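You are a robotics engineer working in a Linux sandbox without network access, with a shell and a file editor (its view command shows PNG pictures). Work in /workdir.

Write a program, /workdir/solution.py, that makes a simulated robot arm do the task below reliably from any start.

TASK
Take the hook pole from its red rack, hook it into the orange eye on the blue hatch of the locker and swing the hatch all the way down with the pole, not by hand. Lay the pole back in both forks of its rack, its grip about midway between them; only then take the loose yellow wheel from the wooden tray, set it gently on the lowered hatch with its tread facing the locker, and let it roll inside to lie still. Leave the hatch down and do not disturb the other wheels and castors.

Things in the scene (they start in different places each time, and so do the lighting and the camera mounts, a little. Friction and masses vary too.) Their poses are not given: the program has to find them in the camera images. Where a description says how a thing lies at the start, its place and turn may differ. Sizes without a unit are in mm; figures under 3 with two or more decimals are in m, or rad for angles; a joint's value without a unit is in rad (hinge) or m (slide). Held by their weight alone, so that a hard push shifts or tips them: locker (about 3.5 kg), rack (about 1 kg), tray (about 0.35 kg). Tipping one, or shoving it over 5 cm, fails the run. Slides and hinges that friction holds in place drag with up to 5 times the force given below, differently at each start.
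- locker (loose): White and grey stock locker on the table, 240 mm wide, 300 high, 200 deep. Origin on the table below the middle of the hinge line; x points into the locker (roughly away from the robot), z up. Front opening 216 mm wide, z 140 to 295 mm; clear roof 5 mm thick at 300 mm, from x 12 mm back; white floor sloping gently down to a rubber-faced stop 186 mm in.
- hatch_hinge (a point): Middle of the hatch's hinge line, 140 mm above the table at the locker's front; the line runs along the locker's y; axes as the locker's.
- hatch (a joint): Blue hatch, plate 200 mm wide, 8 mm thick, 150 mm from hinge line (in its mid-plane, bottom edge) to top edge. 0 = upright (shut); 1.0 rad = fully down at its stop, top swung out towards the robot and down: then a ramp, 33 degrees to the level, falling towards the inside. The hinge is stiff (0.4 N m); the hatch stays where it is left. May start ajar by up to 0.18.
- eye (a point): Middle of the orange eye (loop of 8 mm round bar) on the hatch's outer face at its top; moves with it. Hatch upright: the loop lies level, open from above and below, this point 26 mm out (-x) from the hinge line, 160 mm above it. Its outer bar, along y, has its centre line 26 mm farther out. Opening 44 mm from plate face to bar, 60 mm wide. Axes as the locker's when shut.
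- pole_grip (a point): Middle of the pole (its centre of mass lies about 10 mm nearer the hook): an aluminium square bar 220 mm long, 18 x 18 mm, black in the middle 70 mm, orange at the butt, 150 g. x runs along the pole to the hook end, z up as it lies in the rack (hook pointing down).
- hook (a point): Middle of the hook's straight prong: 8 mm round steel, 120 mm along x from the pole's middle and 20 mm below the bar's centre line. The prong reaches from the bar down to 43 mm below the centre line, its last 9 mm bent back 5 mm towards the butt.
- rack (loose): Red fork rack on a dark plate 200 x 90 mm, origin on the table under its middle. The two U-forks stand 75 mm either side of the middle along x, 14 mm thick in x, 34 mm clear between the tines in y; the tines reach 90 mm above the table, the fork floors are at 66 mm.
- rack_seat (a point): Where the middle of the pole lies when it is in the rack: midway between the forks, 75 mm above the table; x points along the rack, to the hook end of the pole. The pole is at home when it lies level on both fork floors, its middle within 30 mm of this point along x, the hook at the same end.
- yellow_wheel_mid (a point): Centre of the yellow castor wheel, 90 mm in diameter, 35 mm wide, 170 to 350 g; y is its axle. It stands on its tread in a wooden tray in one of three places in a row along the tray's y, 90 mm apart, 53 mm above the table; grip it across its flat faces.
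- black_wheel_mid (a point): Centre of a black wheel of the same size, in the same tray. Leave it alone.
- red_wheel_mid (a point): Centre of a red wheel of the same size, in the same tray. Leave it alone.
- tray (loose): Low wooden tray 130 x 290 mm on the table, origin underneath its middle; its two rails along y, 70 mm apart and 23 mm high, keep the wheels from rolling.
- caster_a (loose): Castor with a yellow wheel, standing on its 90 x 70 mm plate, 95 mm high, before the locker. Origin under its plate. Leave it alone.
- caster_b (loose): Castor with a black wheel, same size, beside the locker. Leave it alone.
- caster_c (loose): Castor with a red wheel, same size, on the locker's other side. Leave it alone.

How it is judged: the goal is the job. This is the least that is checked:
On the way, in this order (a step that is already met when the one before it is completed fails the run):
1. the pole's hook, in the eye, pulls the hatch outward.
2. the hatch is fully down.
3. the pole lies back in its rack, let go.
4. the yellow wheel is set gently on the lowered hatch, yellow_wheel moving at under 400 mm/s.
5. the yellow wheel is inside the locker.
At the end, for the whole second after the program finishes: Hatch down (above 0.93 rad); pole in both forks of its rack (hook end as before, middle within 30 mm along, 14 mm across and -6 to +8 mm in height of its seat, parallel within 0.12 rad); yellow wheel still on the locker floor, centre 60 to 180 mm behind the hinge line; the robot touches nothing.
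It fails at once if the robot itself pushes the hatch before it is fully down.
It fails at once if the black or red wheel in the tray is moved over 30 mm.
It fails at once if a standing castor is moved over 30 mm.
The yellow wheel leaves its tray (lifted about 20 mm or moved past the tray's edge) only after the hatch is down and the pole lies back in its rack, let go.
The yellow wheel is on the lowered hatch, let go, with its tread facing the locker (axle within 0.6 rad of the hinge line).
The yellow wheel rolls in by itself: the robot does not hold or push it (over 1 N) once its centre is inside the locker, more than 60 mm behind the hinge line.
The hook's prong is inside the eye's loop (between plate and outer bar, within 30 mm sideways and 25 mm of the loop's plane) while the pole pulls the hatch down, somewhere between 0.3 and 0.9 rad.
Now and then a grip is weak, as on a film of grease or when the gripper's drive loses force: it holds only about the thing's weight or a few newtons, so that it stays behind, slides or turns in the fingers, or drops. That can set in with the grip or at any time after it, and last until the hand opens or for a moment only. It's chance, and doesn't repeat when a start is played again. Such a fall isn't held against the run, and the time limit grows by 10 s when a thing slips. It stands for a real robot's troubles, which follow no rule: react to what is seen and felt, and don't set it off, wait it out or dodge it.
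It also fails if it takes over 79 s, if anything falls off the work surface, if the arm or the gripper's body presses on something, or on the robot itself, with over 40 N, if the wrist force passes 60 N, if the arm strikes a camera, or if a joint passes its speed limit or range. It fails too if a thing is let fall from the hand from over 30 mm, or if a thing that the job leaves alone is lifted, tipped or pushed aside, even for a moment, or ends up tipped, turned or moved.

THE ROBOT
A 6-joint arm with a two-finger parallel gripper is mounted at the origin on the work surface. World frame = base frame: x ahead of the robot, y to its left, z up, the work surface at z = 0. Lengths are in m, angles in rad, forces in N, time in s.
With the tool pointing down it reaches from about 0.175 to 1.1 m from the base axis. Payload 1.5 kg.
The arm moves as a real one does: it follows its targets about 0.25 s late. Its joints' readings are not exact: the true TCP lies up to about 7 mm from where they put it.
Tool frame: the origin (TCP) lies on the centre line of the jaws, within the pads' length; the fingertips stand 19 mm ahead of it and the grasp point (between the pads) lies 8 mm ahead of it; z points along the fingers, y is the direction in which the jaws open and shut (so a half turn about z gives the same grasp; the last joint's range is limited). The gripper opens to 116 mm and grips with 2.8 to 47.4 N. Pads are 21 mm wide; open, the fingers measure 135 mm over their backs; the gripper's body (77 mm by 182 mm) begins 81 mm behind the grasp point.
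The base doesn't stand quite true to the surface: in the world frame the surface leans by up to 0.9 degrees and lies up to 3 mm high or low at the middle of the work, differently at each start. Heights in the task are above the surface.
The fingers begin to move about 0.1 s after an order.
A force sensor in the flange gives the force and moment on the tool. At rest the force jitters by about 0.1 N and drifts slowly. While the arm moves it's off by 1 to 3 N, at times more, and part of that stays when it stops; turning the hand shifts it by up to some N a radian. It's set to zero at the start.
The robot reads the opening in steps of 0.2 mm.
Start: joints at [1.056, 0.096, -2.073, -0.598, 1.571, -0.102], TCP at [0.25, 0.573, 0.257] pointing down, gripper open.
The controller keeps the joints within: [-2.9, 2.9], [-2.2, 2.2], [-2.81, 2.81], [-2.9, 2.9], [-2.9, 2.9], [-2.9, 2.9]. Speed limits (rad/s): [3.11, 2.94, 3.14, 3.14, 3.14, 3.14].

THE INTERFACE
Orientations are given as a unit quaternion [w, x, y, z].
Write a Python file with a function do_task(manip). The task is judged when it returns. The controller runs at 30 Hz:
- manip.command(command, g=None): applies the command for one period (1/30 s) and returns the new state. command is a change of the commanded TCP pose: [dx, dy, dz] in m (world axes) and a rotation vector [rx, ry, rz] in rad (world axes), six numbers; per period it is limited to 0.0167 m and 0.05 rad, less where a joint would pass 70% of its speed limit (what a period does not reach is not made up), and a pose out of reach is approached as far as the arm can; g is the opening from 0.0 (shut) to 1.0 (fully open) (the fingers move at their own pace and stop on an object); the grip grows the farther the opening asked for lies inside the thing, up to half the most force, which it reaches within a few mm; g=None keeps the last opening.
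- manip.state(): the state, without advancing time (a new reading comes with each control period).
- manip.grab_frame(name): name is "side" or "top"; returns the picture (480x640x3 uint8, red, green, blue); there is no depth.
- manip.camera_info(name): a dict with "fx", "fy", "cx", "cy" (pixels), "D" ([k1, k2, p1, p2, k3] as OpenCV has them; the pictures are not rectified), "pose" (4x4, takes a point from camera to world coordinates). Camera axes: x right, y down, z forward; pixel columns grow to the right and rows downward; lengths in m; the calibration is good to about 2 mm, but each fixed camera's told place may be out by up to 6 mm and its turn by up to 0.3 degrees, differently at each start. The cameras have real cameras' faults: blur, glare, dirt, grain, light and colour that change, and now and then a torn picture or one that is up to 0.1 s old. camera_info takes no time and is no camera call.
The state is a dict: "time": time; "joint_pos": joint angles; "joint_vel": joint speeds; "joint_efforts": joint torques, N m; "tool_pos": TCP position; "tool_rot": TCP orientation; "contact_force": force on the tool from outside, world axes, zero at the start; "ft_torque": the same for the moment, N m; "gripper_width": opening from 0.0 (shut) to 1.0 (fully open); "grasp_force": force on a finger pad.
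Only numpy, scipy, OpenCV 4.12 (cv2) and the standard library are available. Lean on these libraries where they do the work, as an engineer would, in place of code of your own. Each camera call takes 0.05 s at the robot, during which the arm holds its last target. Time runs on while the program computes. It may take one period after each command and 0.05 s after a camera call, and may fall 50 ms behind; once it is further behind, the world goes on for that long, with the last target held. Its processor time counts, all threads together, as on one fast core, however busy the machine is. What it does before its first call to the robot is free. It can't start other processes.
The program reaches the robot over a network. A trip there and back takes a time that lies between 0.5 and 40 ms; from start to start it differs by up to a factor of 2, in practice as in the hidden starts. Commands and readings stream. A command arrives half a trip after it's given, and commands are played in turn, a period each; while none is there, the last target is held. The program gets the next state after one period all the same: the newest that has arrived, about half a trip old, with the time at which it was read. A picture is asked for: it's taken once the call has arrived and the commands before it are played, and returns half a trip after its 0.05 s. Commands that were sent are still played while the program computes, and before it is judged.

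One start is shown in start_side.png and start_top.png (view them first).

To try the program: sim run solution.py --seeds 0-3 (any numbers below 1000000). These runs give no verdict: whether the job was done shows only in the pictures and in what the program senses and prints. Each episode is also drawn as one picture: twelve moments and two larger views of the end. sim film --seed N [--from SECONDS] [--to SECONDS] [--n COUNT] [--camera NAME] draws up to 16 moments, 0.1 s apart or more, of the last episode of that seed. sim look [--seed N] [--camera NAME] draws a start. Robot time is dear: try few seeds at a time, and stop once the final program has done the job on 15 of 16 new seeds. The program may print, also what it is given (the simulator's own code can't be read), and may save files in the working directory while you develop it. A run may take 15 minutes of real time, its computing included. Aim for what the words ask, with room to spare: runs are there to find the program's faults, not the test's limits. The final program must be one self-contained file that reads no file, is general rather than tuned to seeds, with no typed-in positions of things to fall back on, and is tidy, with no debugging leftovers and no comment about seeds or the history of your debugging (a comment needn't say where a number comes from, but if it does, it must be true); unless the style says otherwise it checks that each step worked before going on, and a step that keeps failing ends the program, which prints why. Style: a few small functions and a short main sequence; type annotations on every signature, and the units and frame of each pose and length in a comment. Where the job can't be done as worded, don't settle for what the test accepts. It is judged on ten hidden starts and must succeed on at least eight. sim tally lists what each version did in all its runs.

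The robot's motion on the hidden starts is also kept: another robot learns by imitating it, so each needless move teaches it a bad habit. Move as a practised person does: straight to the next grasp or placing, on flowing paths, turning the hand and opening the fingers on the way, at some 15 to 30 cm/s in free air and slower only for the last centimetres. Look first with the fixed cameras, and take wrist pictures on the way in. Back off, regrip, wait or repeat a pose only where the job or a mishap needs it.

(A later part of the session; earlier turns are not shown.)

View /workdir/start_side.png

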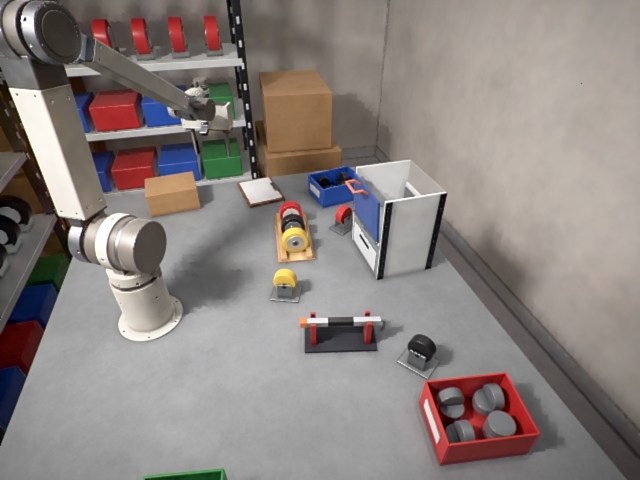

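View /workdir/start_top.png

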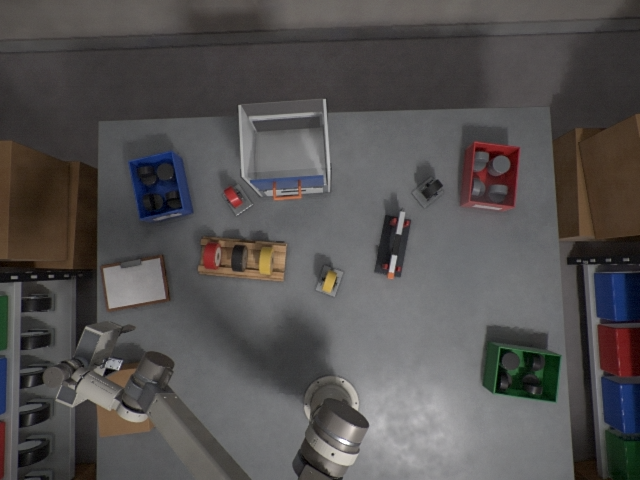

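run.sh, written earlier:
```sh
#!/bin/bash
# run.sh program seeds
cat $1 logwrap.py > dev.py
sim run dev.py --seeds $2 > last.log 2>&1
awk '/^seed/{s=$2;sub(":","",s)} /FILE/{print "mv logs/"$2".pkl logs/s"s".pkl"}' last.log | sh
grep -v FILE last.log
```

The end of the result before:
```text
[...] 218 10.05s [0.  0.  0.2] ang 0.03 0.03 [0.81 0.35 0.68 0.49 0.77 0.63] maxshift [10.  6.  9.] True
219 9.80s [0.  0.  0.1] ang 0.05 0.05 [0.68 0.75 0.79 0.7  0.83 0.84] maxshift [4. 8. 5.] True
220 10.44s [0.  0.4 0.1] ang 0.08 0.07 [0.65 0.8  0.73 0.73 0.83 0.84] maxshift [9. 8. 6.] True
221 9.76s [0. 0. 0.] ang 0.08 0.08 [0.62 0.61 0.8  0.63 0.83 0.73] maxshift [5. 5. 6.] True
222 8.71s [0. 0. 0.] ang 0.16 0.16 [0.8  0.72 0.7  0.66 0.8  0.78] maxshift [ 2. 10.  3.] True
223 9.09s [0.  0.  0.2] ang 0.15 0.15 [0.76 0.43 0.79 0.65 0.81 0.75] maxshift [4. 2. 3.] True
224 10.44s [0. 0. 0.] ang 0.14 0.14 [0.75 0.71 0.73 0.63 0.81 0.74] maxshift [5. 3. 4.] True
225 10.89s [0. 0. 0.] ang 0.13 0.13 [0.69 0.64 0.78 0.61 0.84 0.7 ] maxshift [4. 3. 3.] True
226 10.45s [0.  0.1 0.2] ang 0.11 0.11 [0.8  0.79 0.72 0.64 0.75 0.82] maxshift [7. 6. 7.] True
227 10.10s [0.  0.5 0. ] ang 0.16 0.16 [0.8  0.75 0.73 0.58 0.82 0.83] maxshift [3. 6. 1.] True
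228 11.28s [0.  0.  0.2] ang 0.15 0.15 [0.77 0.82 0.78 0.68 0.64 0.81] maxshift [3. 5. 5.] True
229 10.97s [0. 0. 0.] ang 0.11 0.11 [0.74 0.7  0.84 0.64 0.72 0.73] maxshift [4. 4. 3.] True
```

```bash
cd /workdir && ./run.sh p2.py 102 | cut -c1-200 | grep -v close && sim run solution.py --seeds 104-107
```

```text
seed 102: ran (30.77 s, 1.08 s of it while the program computed)
  peaks (forces smoothed over 0.04 s; joint_speed as a share of its limit): {'wrist_N': 7.19, 'joint_speed': 0.44}
  printed:
    [ 0.413 -0.253  0.075  0.252] [ 0.664  0.026 -0.049] 0.141 [0.574 0.195 0.053 0.029]
    offset 0.0
    see_grip [ 0.006  0.    -0.002  0.     0.015  0.   ] 0.65
    ahead True 0.0047 9.9583
      lag 0.87 0.05 1.2
    pulled False 1.086 1.09 0.0016 12.5417
    locker [ 0.663  0.026 -0.05   1.021]
    see_grip [ 0.002  0.    -0.004  0.     0.22   0.   ] 0.75
    locker [ 0.663  0.026 -0.05   1.021]
    see_grip [ 0.004  0.    -0.004  0.     0.195  0.   ] 0.74
    landed False 0.0023 17.7
    dock 0.014 -0.6 [-0.1   -0.003  0.11 ]
    in_rack 0.67 [ 0.005 -0.003  0.   ] [-0.     0.     0.006  0.004 -0.003  0.004]
    touch True -0.0054 25.9
    inside 60 [ 0.11  -0.033]
    inside 54 [ 0.119 -0.015]
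    inside 70 [0.134 0.006]
    inside 73 [0.157 0.045]
    inside 73 [0.16  0.051]
    inside 28 [0.159 0.056]
    inside 62 [0.159 0.052]
    inside 63 [0.159 0.052]
    inside 75 [0.16  0.051]
    inside 68 [0.159 0.051]
    done: hatch down, pole in its rack, wheel at rest inside
seed 102 drawn, picture: /workdir/pics/film_89_102.png
1 run
seed 104: ran (26.3 s, 0.7 s of it while the program computed)
  peaks (forces smoothed over 0.04 s; joint_speed as a share of its limit): {'wrist_N': 8.34, 'joint_speed': 0.24}
  printed:
    done: hatch down, pole in its rack, wheel at rest inside
seed 105: ran (27.99 s, 0.6 s of it while the program computed)
  peaks (forces smoothed over 0.04 s; joint_speed as a share of its limit): {'wrist_N': 9.1, 'joint_speed': 0.18}
  printed:
    done: hatch down, pole in its rack, wheel at rest inside
seed 106: ran (29.67 s, 0.97 s of it while the program computed)
  peaks (forces smoothed over 0.04 s; joint_speed as a share of its limit): {'wrist_N': 7.6, 'joint_speed': 0.3}
  printed:
    done: hatch down, pole in its rack, wheel at rest inside
seed 107: ran (30.04 s, 0.74 s of it while the program computed)
  peaks (forces smoothed over 0.04 s; joint_speed as a share of its limit): {'wrist_N': 8.14, 'joint_speed': 0.26}
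  printed:
    done: hatch down, pole in its rack, wheel at rest inside
seed 104 drawn, picture: /workdir/pics/film_93_104.png
seed 105 drawn, picture: /workdir/pics/film_93_105.png
seed 106 drawn, picture: /workdir/pics/film_93_106.png
seed 107 drawn, picture: /workdir/pics/film_93_107.png
4 run
```

View /workdir/pics/film_89_102.png

```bash
cd /workdir && sim film --seed 102 --from 24.8 --to 28.2 --n 12 --camera side; python3 -c "
import pickle,cv2,numpy as np
rows,fr,info=pickle.load(open('logs/s102.pkl','rb'))
for c,g,r in rows:
    if 25.3<r['time']<27.2: print(round(r['time'],2),round(g*116),(r['tool_pos']*1000).round(1),round(r['gripper_width']*116,1),round(r['grasp_force'],1),np.round(r['contact_force'],1),np.round(r['ft_torque'],2))
"
```

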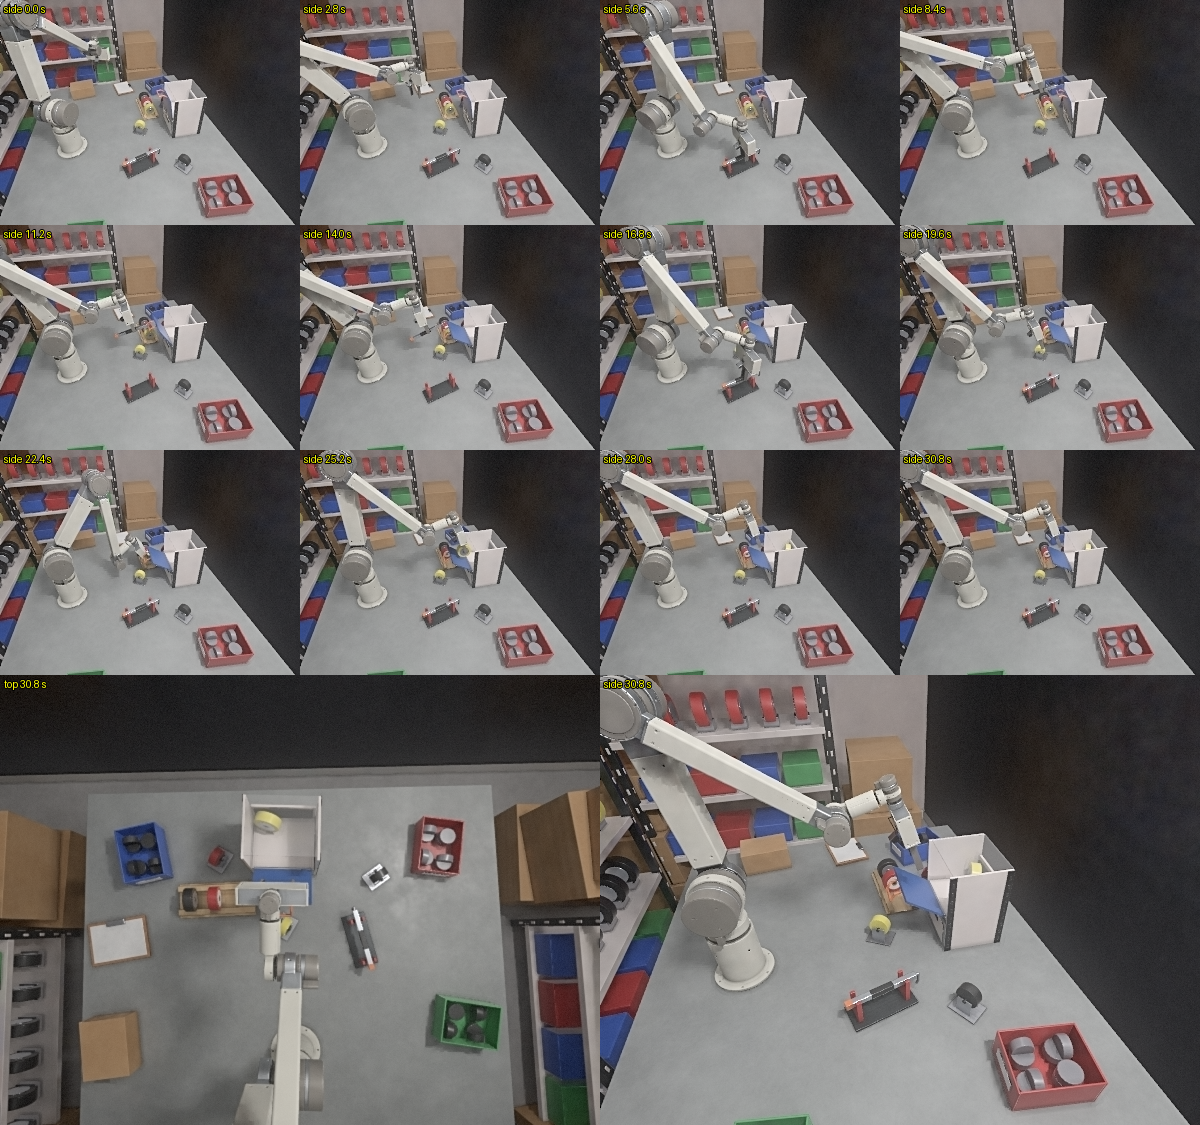

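```text
picture: /workdir/pics/part_5_102.png
25.33 0 [630.7  28.1 234.7] 35.0 23.6 [ 0.   0.5 -2.1] [0.01 0.32 0.  ]
25.37 0 [631.   28.1 233.9] 35.0 23.6 [-0.3  1.1 -2. ] [ 0.01  0.33 -0.  ]
25.4 0 [631.3  28.1 233.2] 35.0 23.6 [-0.   0.6 -1.7] [0.02 0.33 0.02]
25.43 0 [631.6  28.  232.4] 35.0 23.6 [-0.1  0.5 -1.7] [ 0.02  0.32 -0.01]
25.47 0 [631.9  28.  231.7] 35.0 23.6 [ 0.4  0.7 -2.2] [ 0.03  0.33 -0.01]
25.5 0 [632.2  28.  231. ] 35.0 23.6 [ 0.1  0.5 -2.4] [0.01 0.33 0.01]
25.53 0 [632.5  28.  230.2] 35.0 23.6 [ 0.6  0.4 -1.8] [0.01 0.33 0.01]
25.57 0 [632.8  27.9 229.5] 35.0 23.6 [ 0.2  0.4 -1.9] [0.   0.32 0.  ]
25.6 0 [633.1  27.9 228.9] 35.0 23.6 [ 0.4  0.9 -1.7] [0.02 0.34 0.01]
25.63 0 [633.3  27.9 228.2] 35.0 23.6 [ 0.5  0.9 -2.2] [0.01 0.33 0.01]
25.67 0 [633.5  27.9 227.4] 35.0 23.6 [ 0.6  0.5 -1.9] [-0.    0.3   0.01]
25.7 0 [633.4  27.9 226.3] 35.0 23.6 [ 0.8  1.  -1.6] [0.   0.3  0.01]
25.73 0 [633.1  27.9 225.1] 35.0 23.6 [ 0.8  0.7 -2.3] [ 0.02  0.31 -0.01]
25.77 0 [632.7  27.9 223.7] 35.0 23.6 [ 0.9  0.7 -2. ] [ 0.01  0.33 -0.  ]
25.8 0 [632.3  27.9 222.2] 35.0 23.6 [ 0.7  0.4 -2. ] [0.02 0.33 0.01]
25.83 0 [631.9  28.  220.8] 35.0 23.6 [ 0.4  0.  -1.6] [ 0.02  0.31 -0.  ]
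25.87 0 [632.2  28.  220.5] 35.0 23.6 [ 2.2 -0.2  3.9] [-0.   -0.38 -0.05]
25.9 0 [632.6  27.9 220.2] 35.0 23.6 [2.9 0.2 3.7] [ 0.02 -0.39 -0.04]
25.93 80 [633.   27.9 219.9] 35.0 23.6 [3.8 0.1 6. ] [ 0.04 -0.74 -0.05]
25.97 80 [633.3  27.9 219.7] 35.0 23.6 [4.1 0.2 7.1] [ 0.06 -0.84 -0.06]
26.0 80 [633.3  27.9 219.7] 35.0 23.6 [3.8 0.3 6.1] [ 0.04 -0.77 -0.05]
26.03 80 [633.   27.9 219.2] 36.5 0.0 [-0.5  0.9 -2.1] [0.05 0.33 0.01]
26.07 80 [632.9  27.9 219.3] 39.3 0.0 [-0.1  1.   0.8] [0.03 0.2  0.01]
26.1 80 [632.8  27.9 219.1] 42.9 0.0 [ 0.1  0.7 -0.3] [-0.    0.23  0.01]
26.13 80 [632.8  27.9 219.1] 46.9 0.0 [ 0.4  0.4 -0.1] [ 0.    0.21 -0.  ]
26.17 80 [632.7  27.9 218.9] 51.3 0.0 [0.6 0.6 0.2] [0.01 0.19 0.01]
26.2 80 [632.5  27.9 218.6] 55.5 0.0 [ 0.6  0.1 -0.2] [-0.    0.22  0.  ]
26.23 80 [632.3  27.9 218.3] 59.8 0.0 [0.3 0.5 0. ] [0.  0.2 0. ]
26.27 80 [632.1  28.  218.1] 64.2 0.0 [0.2 0.4 0.1] [0.02 0.21 0.  ]
26.3 80 [632.  28. 218.] 68.6 0.0 [ 0.5  0.5 -0.2] [0.01 0.22 0.  ]
26.33 80 [631.9  28.  218.2] 72.9 0.0 [ 0.5  0.4 -0.4] [0.   0.21 0.01]
26.37 80 [631.7  28.  218.7] 76.4 0.0 [ 1.3  0.5 -0.3] [0.   0.22 0.01]
26.4 80 [631.5  28.  219.6] 78.3 0.0 [ 1.   0.4 -0.1] [0.   0.22 0.  ]
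26.43 80 [631.1  28.  220.9] 79.2 0.0 [ 1.3  0.6 -0.2] [0.   0.22 0.01]
26.47 80 [630.5  28.  222.6] 79.6 0.0 [ 1.2  0.3 -0.4] [0.01 0.19 0.01]
26.5 80 [629.5  28.1 224.6] 79.8 0.0 [ 1.3  0.7 -0.4] [-0.    0.19  0.01]
26.53 80 [628.2  28.2 227. ] 80.0 0.0 [ 1.   0.4 -0.5] [0.   0.21 0.  ]
26.57 80 [626.6  28.3 229.8] 80.0 0.0 [ 0.7  0.2 -0.8] [ 0.    0.22 -0.01]
26.6 80 [624.9  28.4 233. ] 80.0 0.0 [ 1.  -0.6 -0.1] [0.01 0.22 0.01]
26.63 80 [623.   28.5 236.6] 80.0 0.0 [ 0.5 -0.1  0.5] [0.   0.22 0.01]
26.67 80 [621.   28.6 240.4] 80.0 0.0 [0.2 0.5 0.1] [0.   0.21 0.01]
26.7 80 [618.9  28.7 244.4] 80.0 0.0 [ 1.   0.7 -0.8] [0.01 0.22 0.01]
26.73 80 [616.7  28.8 248.4] 80.0 0.0 [ 0.8  0.6 -1.2] [0.   0.22 0.01]
26.77 80 [614.5  29.  252.5] 80.0 0.0 [ 0.7 -0.2 -0.8] [0.01 0.21 0.  ]
26.8 80 [612.2  29.1 256.6] 80.0 0.0 [ 0.9  0.4 -0.7] [0.   0.21 0.01]
26.83 80 [609.9  29.2 260.8] 80.0 0.0 [ 1.   0.1 -0. ] [-0.    0.2   0.01]
26.87 80 [607.5  29.4 264.9] 80.0 0.0 [ 1.1  1.1 -0.2] [-0.    0.21  0.  ]
26.9 80 [605.1  29.5 269.1] 80.0 0.0 [ 1.6 -0.2  0.1] [-0.    0.21  0.01]
26.93 80 [602.6  29.7 273.3] 80.0 0.0 [ 1.3  0.3 -1.3] [-0.01  0.21  0.01]
26.97 80 [600.3  29.8 277.5] 80.0 0.0 [ 0.5  0.5 -0.8] [-0.    0.22  0.  ]
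27.0 80 [598.   29.9 281.6] 80.0 0.0 [-0.1  0.5 -0.4] [0.01 0.22 0.01]
27.03 80 [595.8  30.1 285.5] 80.0 0.0 [-0.5  0.7 -0.6] [0.   0.23 0.01]
27.07 80 [593.8  30.2 289.2] 80.0 0.0 [ 0.1  0.6 -0.6] [-0.01  0.2   0.  ]
27.1 80 [592.   30.3 292.5] 80.0 0.0 [-0.2  0.5 -0.1] [ 0.    0.22 -0.01]
27.13 80 [590.4  30.4 295.3] 80.0 0.0 [-0.2  0.5 -0.3] [0.   0.22 0.  ]
```

```bash
cd /workdir && sim run solution.py --seeds 108-113 | grep -v printed
```

```text
seed 108: ran (28.5 s, 0.62 s of it while the program computed)
  peaks (forces smoothed over 0.04 s; joint_speed as a share of its limit): {'wrist_N': 5.85, 'joint_speed': 0.2}
    done: hatch down, pole in its rack, wheel at rest inside
seed 109: ran (31.07 s, 0.7 s of it while the program computed)
  peaks (forces smoothed over 0.04 s; joint_speed as a share of its limit): {'wrist_N': 7.97, 'joint_speed': 0.26}
    use_pole: the grip went weak
    done: hatch down, pole in its rack, wheel at rest inside
seed 110: ran (27.58 s, 1.11 s of it while the program computed)
  peaks (forces smoothed over 0.04 s; joint_speed as a share of its limit): {'wrist_N': 8.41, 'joint_speed': 0.26}
    done: hatch down, pole in its rack, wheel at rest inside
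seed 111: ran (30.17 s, 1.03 s of it while the program computed)
  peaks (forces smoothed over 0.04 s; joint_speed as a share of its limit): {'wrist_N': 7.18, 'joint_speed': 0.27}
    done: hatch down, pole in its rack, wheel at rest inside
seed 112: ran (27.5 s, 0.93 s of it while the program computed)
  peaks (forces smoothed over 0.04 s; joint_speed as a share of its limit): {'wrist_N': 10.09, 'joint_speed': 0.25}
    done: hatch down, pole in its rack, wheel at rest inside
seed 113: ran (31.15 s, 1.15 s of it while the program computed)
  peaks (forces smoothed over 0.04 s; joint_speed as a share of its limit): {'wrist_N': 9.49, 'joint_speed': 0.3}
    done: hatch down, pole in its rack, wheel at rest inside
seed 108 drawn, picture: /workdir/pics/film_99_108.png
seed 109 drawn, picture: /workdir/pics/film_99_109.png
seed 110 drawn, picture: /workdir/pics/film_99_110.png
seed 111 drawn, picture: /workdir/pics/film_99_111.png
seed 112 drawn, picture: /workdir/pics/film_99_112.png
seed 113 drawn, picture: /workdir/pics/film_99_113.png
6 run
```

```bash
cd /workdir && sim run solution.py --seeds 114-119 | grep -v printed; python3 - <<'EOF'
import cv2,glob,numpy as np,os
ims=[]
for s in range(104,120):
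    f=max(glob.glob(f'pics/film_*_{s}.png'),key=os.path.getmtime); im=cv2.imread(f)[675:]
    t=im[70:330,140:460]; sd=im[110:370,800:1120]; t=np.hstack([t,sd]).copy(); cv2.putText(t,str(s),(3,16),0,.6,(0,255,255),2); ims.append(t)
for k,n in enumerate('ab'): cv2.imwrite(n+'.png',cv2.resize(np.vstack([np.hstack(ims[8*k+2*r:8*k+2*r+2]) for r in range(4)]),None,fx=1.3,fy=1.3))
EOF
sim tally | tail -25
```

View /workdir/a.png

View /workdir/b.png

```text
seed 114: ran (27.96 s, 0.97 s of it while the program computed)
  peaks (forces smoothed over 0.04 s; joint_speed as a share of its limit): {'wrist_N': 8.09, 'joint_speed': 0.28}
    done: hatch down, pole in its rack, wheel at rest inside
seed 115: ran (27.28 s, 0.81 s of it while the program computed)
  peaks (forces smoothed over 0.04 s; joint_speed as a share of its limit): {'wrist_N': 8.16, 'joint_speed': 0.26}
    done: hatch down, pole in its rack, wheel at rest inside
seed 116: ran (31.6 s, 1.07 s of it while the program computed)
  peaks (forces smoothed over 0.04 s; joint_speed as a share of its limit): {'wrist_N': 10.43, 'joint_speed': 0.31}
    done: hatch down, pole in its rack, wheel at rest inside
seed 117: ran (28.23 s, 0.96 s of it while the program computed)
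  peaks (forces smoothed over 0.04 s; joint_speed as a share of its limit): {'wrist_N': 9.3, 'joint_speed': 0.33}
    done: hatch down, pole in its rack, wheel at rest inside
seed 118: ran (28.37 s, 0.93 s of it while the program computed)
  peaks (forces smoothed over 0.04 s; joint_speed as a share of its limit): {'wrist_N': 7.81, 'joint_speed': 0.24}
    done: hatch down, pole in its rack, wheel at rest inside
seed 119: ran (30.87 s, 0.88 s of it while the program computed)
  peaks (forces smoothed over 0.04 s; joint_speed as a share of its limit): {'wrist_N': 8.15, 'joint_speed': 0.27}
    roll_wheel_in: the grip went weak
    done: hatch down, pole in its rack, wheel at rest inside
seed 114 drawn, picture: /workdir/pics/film_105_114.png
seed 115 drawn, picture: /workdir/pics/film_105_115.png
seed 116 drawn, picture: /workdir/pics/film_105_116.png
seed 117 drawn, picture: /workdir/pics/film_105_117.png
seed 118 drawn, picture: /workdir/pics/film_105_118.png
seed 119 drawn, picture: /workdir/pics/film_105_119.png
6 run
versions 1-10: 75 runs
version 11, dev.py: 1 runs, on seeds 24; peak wrist force 8 N, highest fall 5 mm, largest shift of a thing to be left alone 0 mm
version 12, dev.py: 1 runs, on seeds 25; peak wrist force 3 N, highest fall 28 mm, largest shift of a thing to be left alone 5 mm
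version 13, dev.py: 1 runs, on seeds 26; peak wrist force 11 N, highest fall 4 mm, largest shift of a thing to be left alone 0 mm
version 14, dev.py: 1 runs, on seeds 27; peak wrist force 7 N, highest fall 10 mm, largest shift of a thing to be left alone 1 mm
version 15, dev.py: 1 runs, on seeds 27; peak wrist force 6 N, highest fall 10 mm, largest shift of a thing to be left alone 0 mm
version 16, dev.py: 1 runs, on seeds 27; peak wrist force 8 N, highest fall 5 mm, largest shift of a thing to be left alone 0 mm
version 17, dev.py: 1 runs, on seeds 14; peak wrist force 50 N, highest fall 0 mm, largest shift of a thing to be left alone 0 mm
version 18, dev.py: 1 runs, on seeds 14; peak wrist force 36 N, highest fall 5 mm, largest shift of a thing to be left alone 0 mm
version 19, solution.py: 4 runs, on seeds 100-103; peak wrist force 9 N, highest fall 4 mm, largest shift of a thing to be left alone 0 mm
version 20, dev.py: 1 runs, on seeds 102; peak wrist force 0 N, highest fall 0 mm, largest shift of a thing to be left alone 0 mm
version 21, dev.py: 1 runs, on seeds 102; peak wrist force 7 N, highest fall 4 mm, largest shift of a thing to be left alone 0 mm
version 22, solution.py as it stands: 16 runs, on seeds 104-119; peak wrist force 10 N, highest fall 5 mm, largest shift of a thing to be left alone 0 mm
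```

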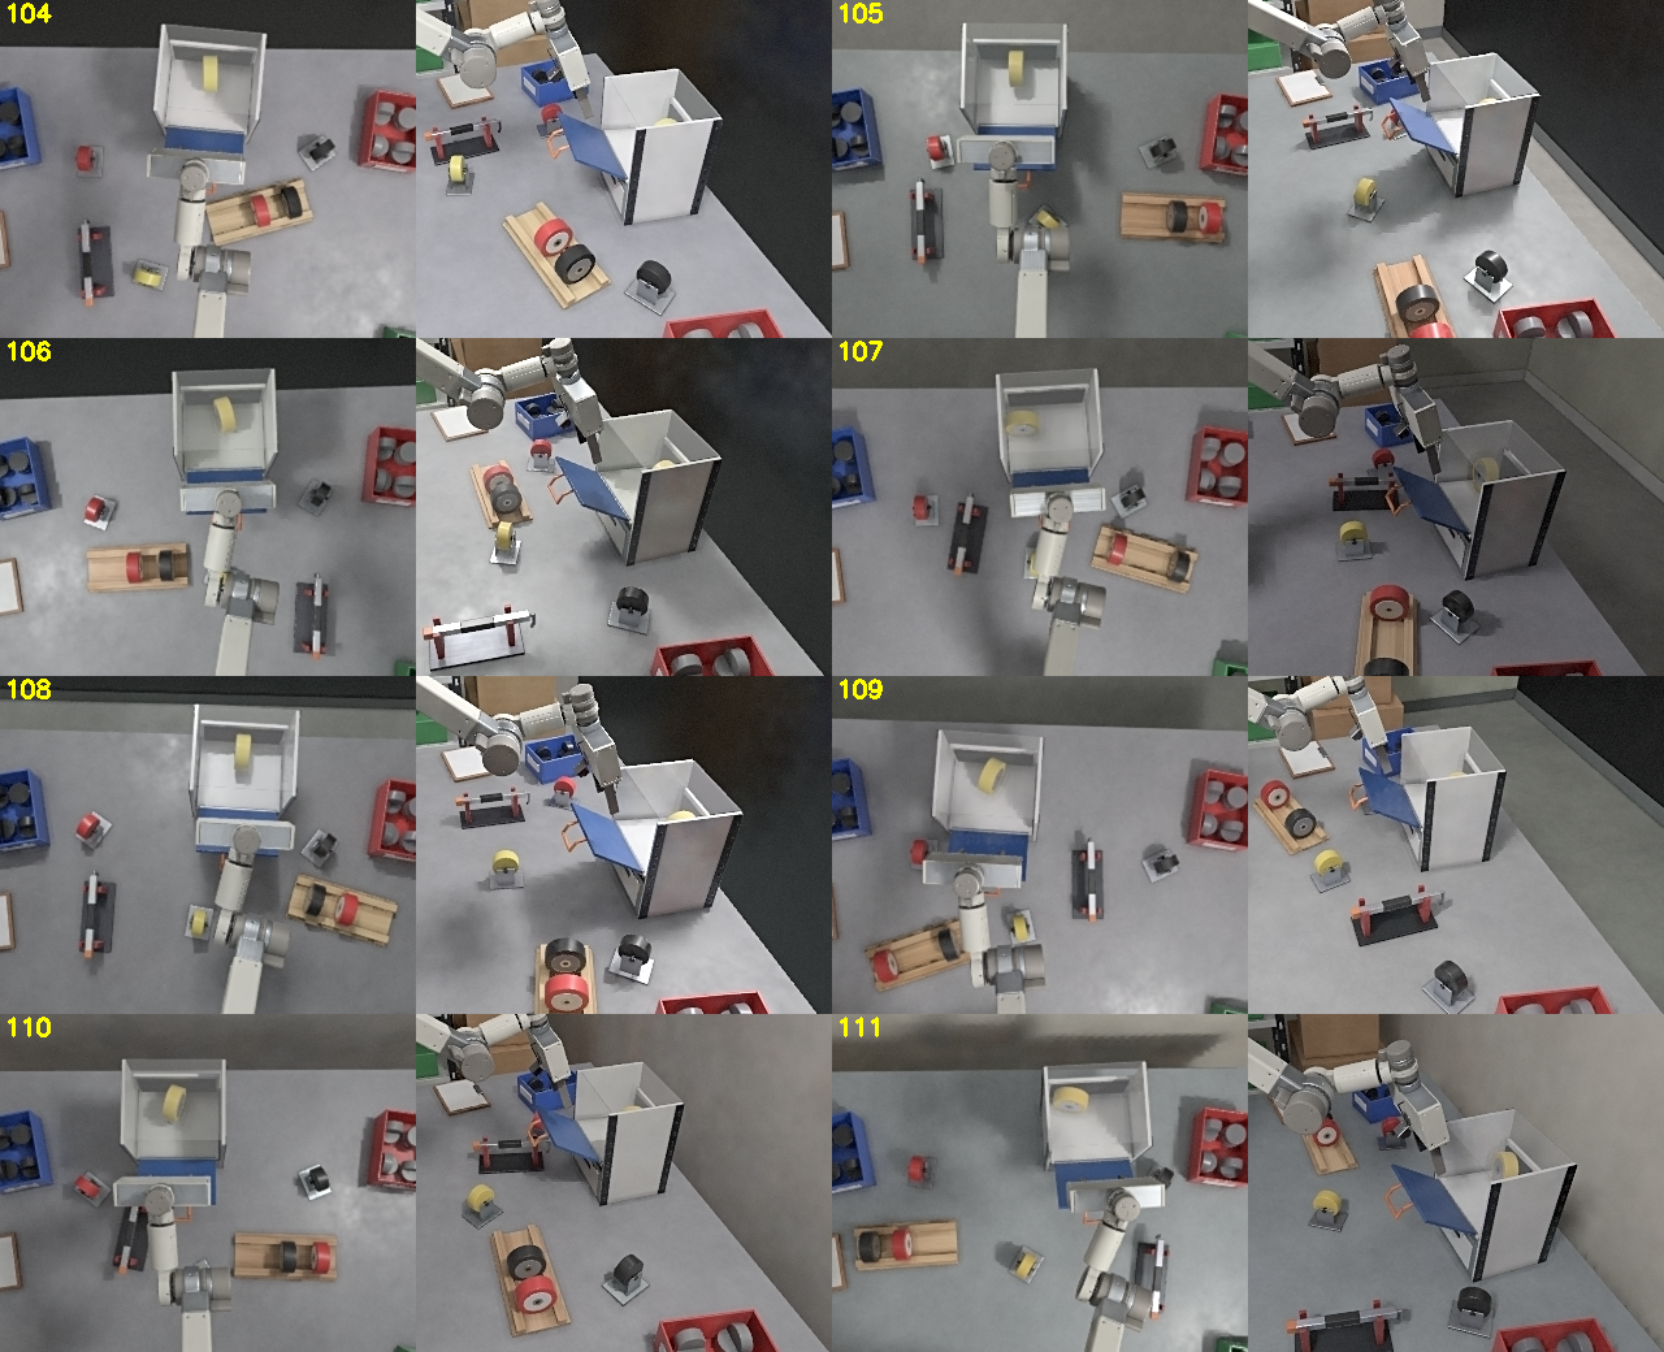

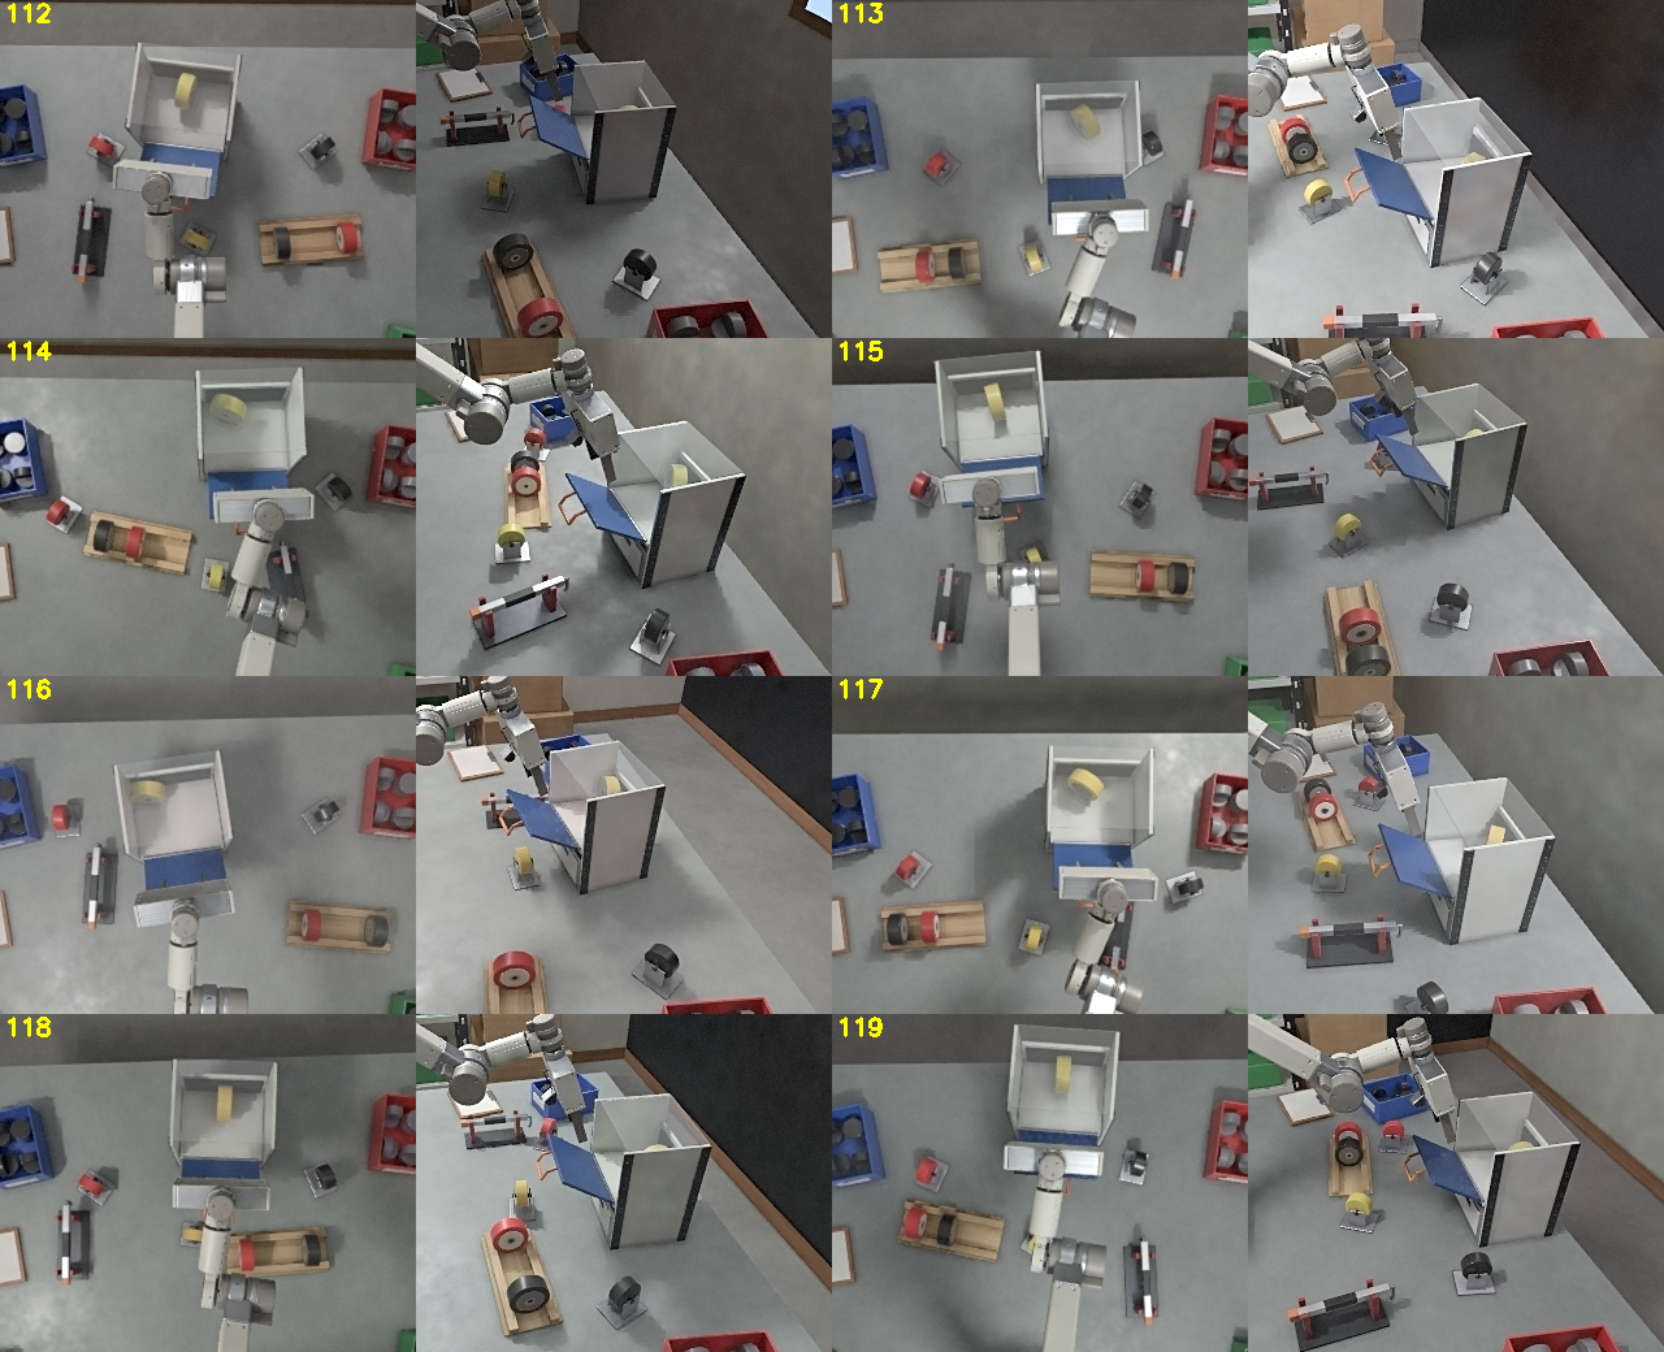

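```bash
cd /workdir && grep -niE 'dbg|seed|pickle|open\(' solution.py; awk 'length>100' solution.py; grep -n '^import\|^from' solution.py; tail -24 solution.py; sim tally | tail -1
```

```text
8:from __future__ import annotations
10:import copy
11:import itertools
12:from typing import Any, Callable, Sequence
14:import cv2
15:import numpy as np
16:from scipy.optimize import minimize
17:from scipy.spatial import ConvexHull
18:from scipy.spatial.transform import Rotation

# ---------------------------------------------------------------- the job

def persist(step: Callable[[Arm, Scene, bool], None], arm: Arm, scene: Scene,
            lost: bool = False) -> None:
    """Do a step, trying it up to three times. lost tells it to look for its thing first."""
    for _ in range(3):
        try:
            return step(arm, scene, lost)
        except Mishap as why:
            print(f"{step.__name__}: {why}")
            lost = isinstance(why, Lost)
    raise Stop(f"{step.__name__} keeps failing")


def do_task(manip: Any) -> None:
    """Do the job, and print how it ended."""
    try:
        scene, arm = Scene(manip), Arm(manip)
        persist(use_pole, arm, scene)
        persist(roll_wheel_in, arm, scene)
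        print("done: hatch down, pole in its rack, wheel at rest inside")
    except Stop as why:
        print(f"stopped: {why}")
version 22, solution.py as it stands: 16 runs, on seeds 104-119; peak wrist force 10 N, highest fall 5 mm, largest shift of a thing to be left alone 0 mm
```

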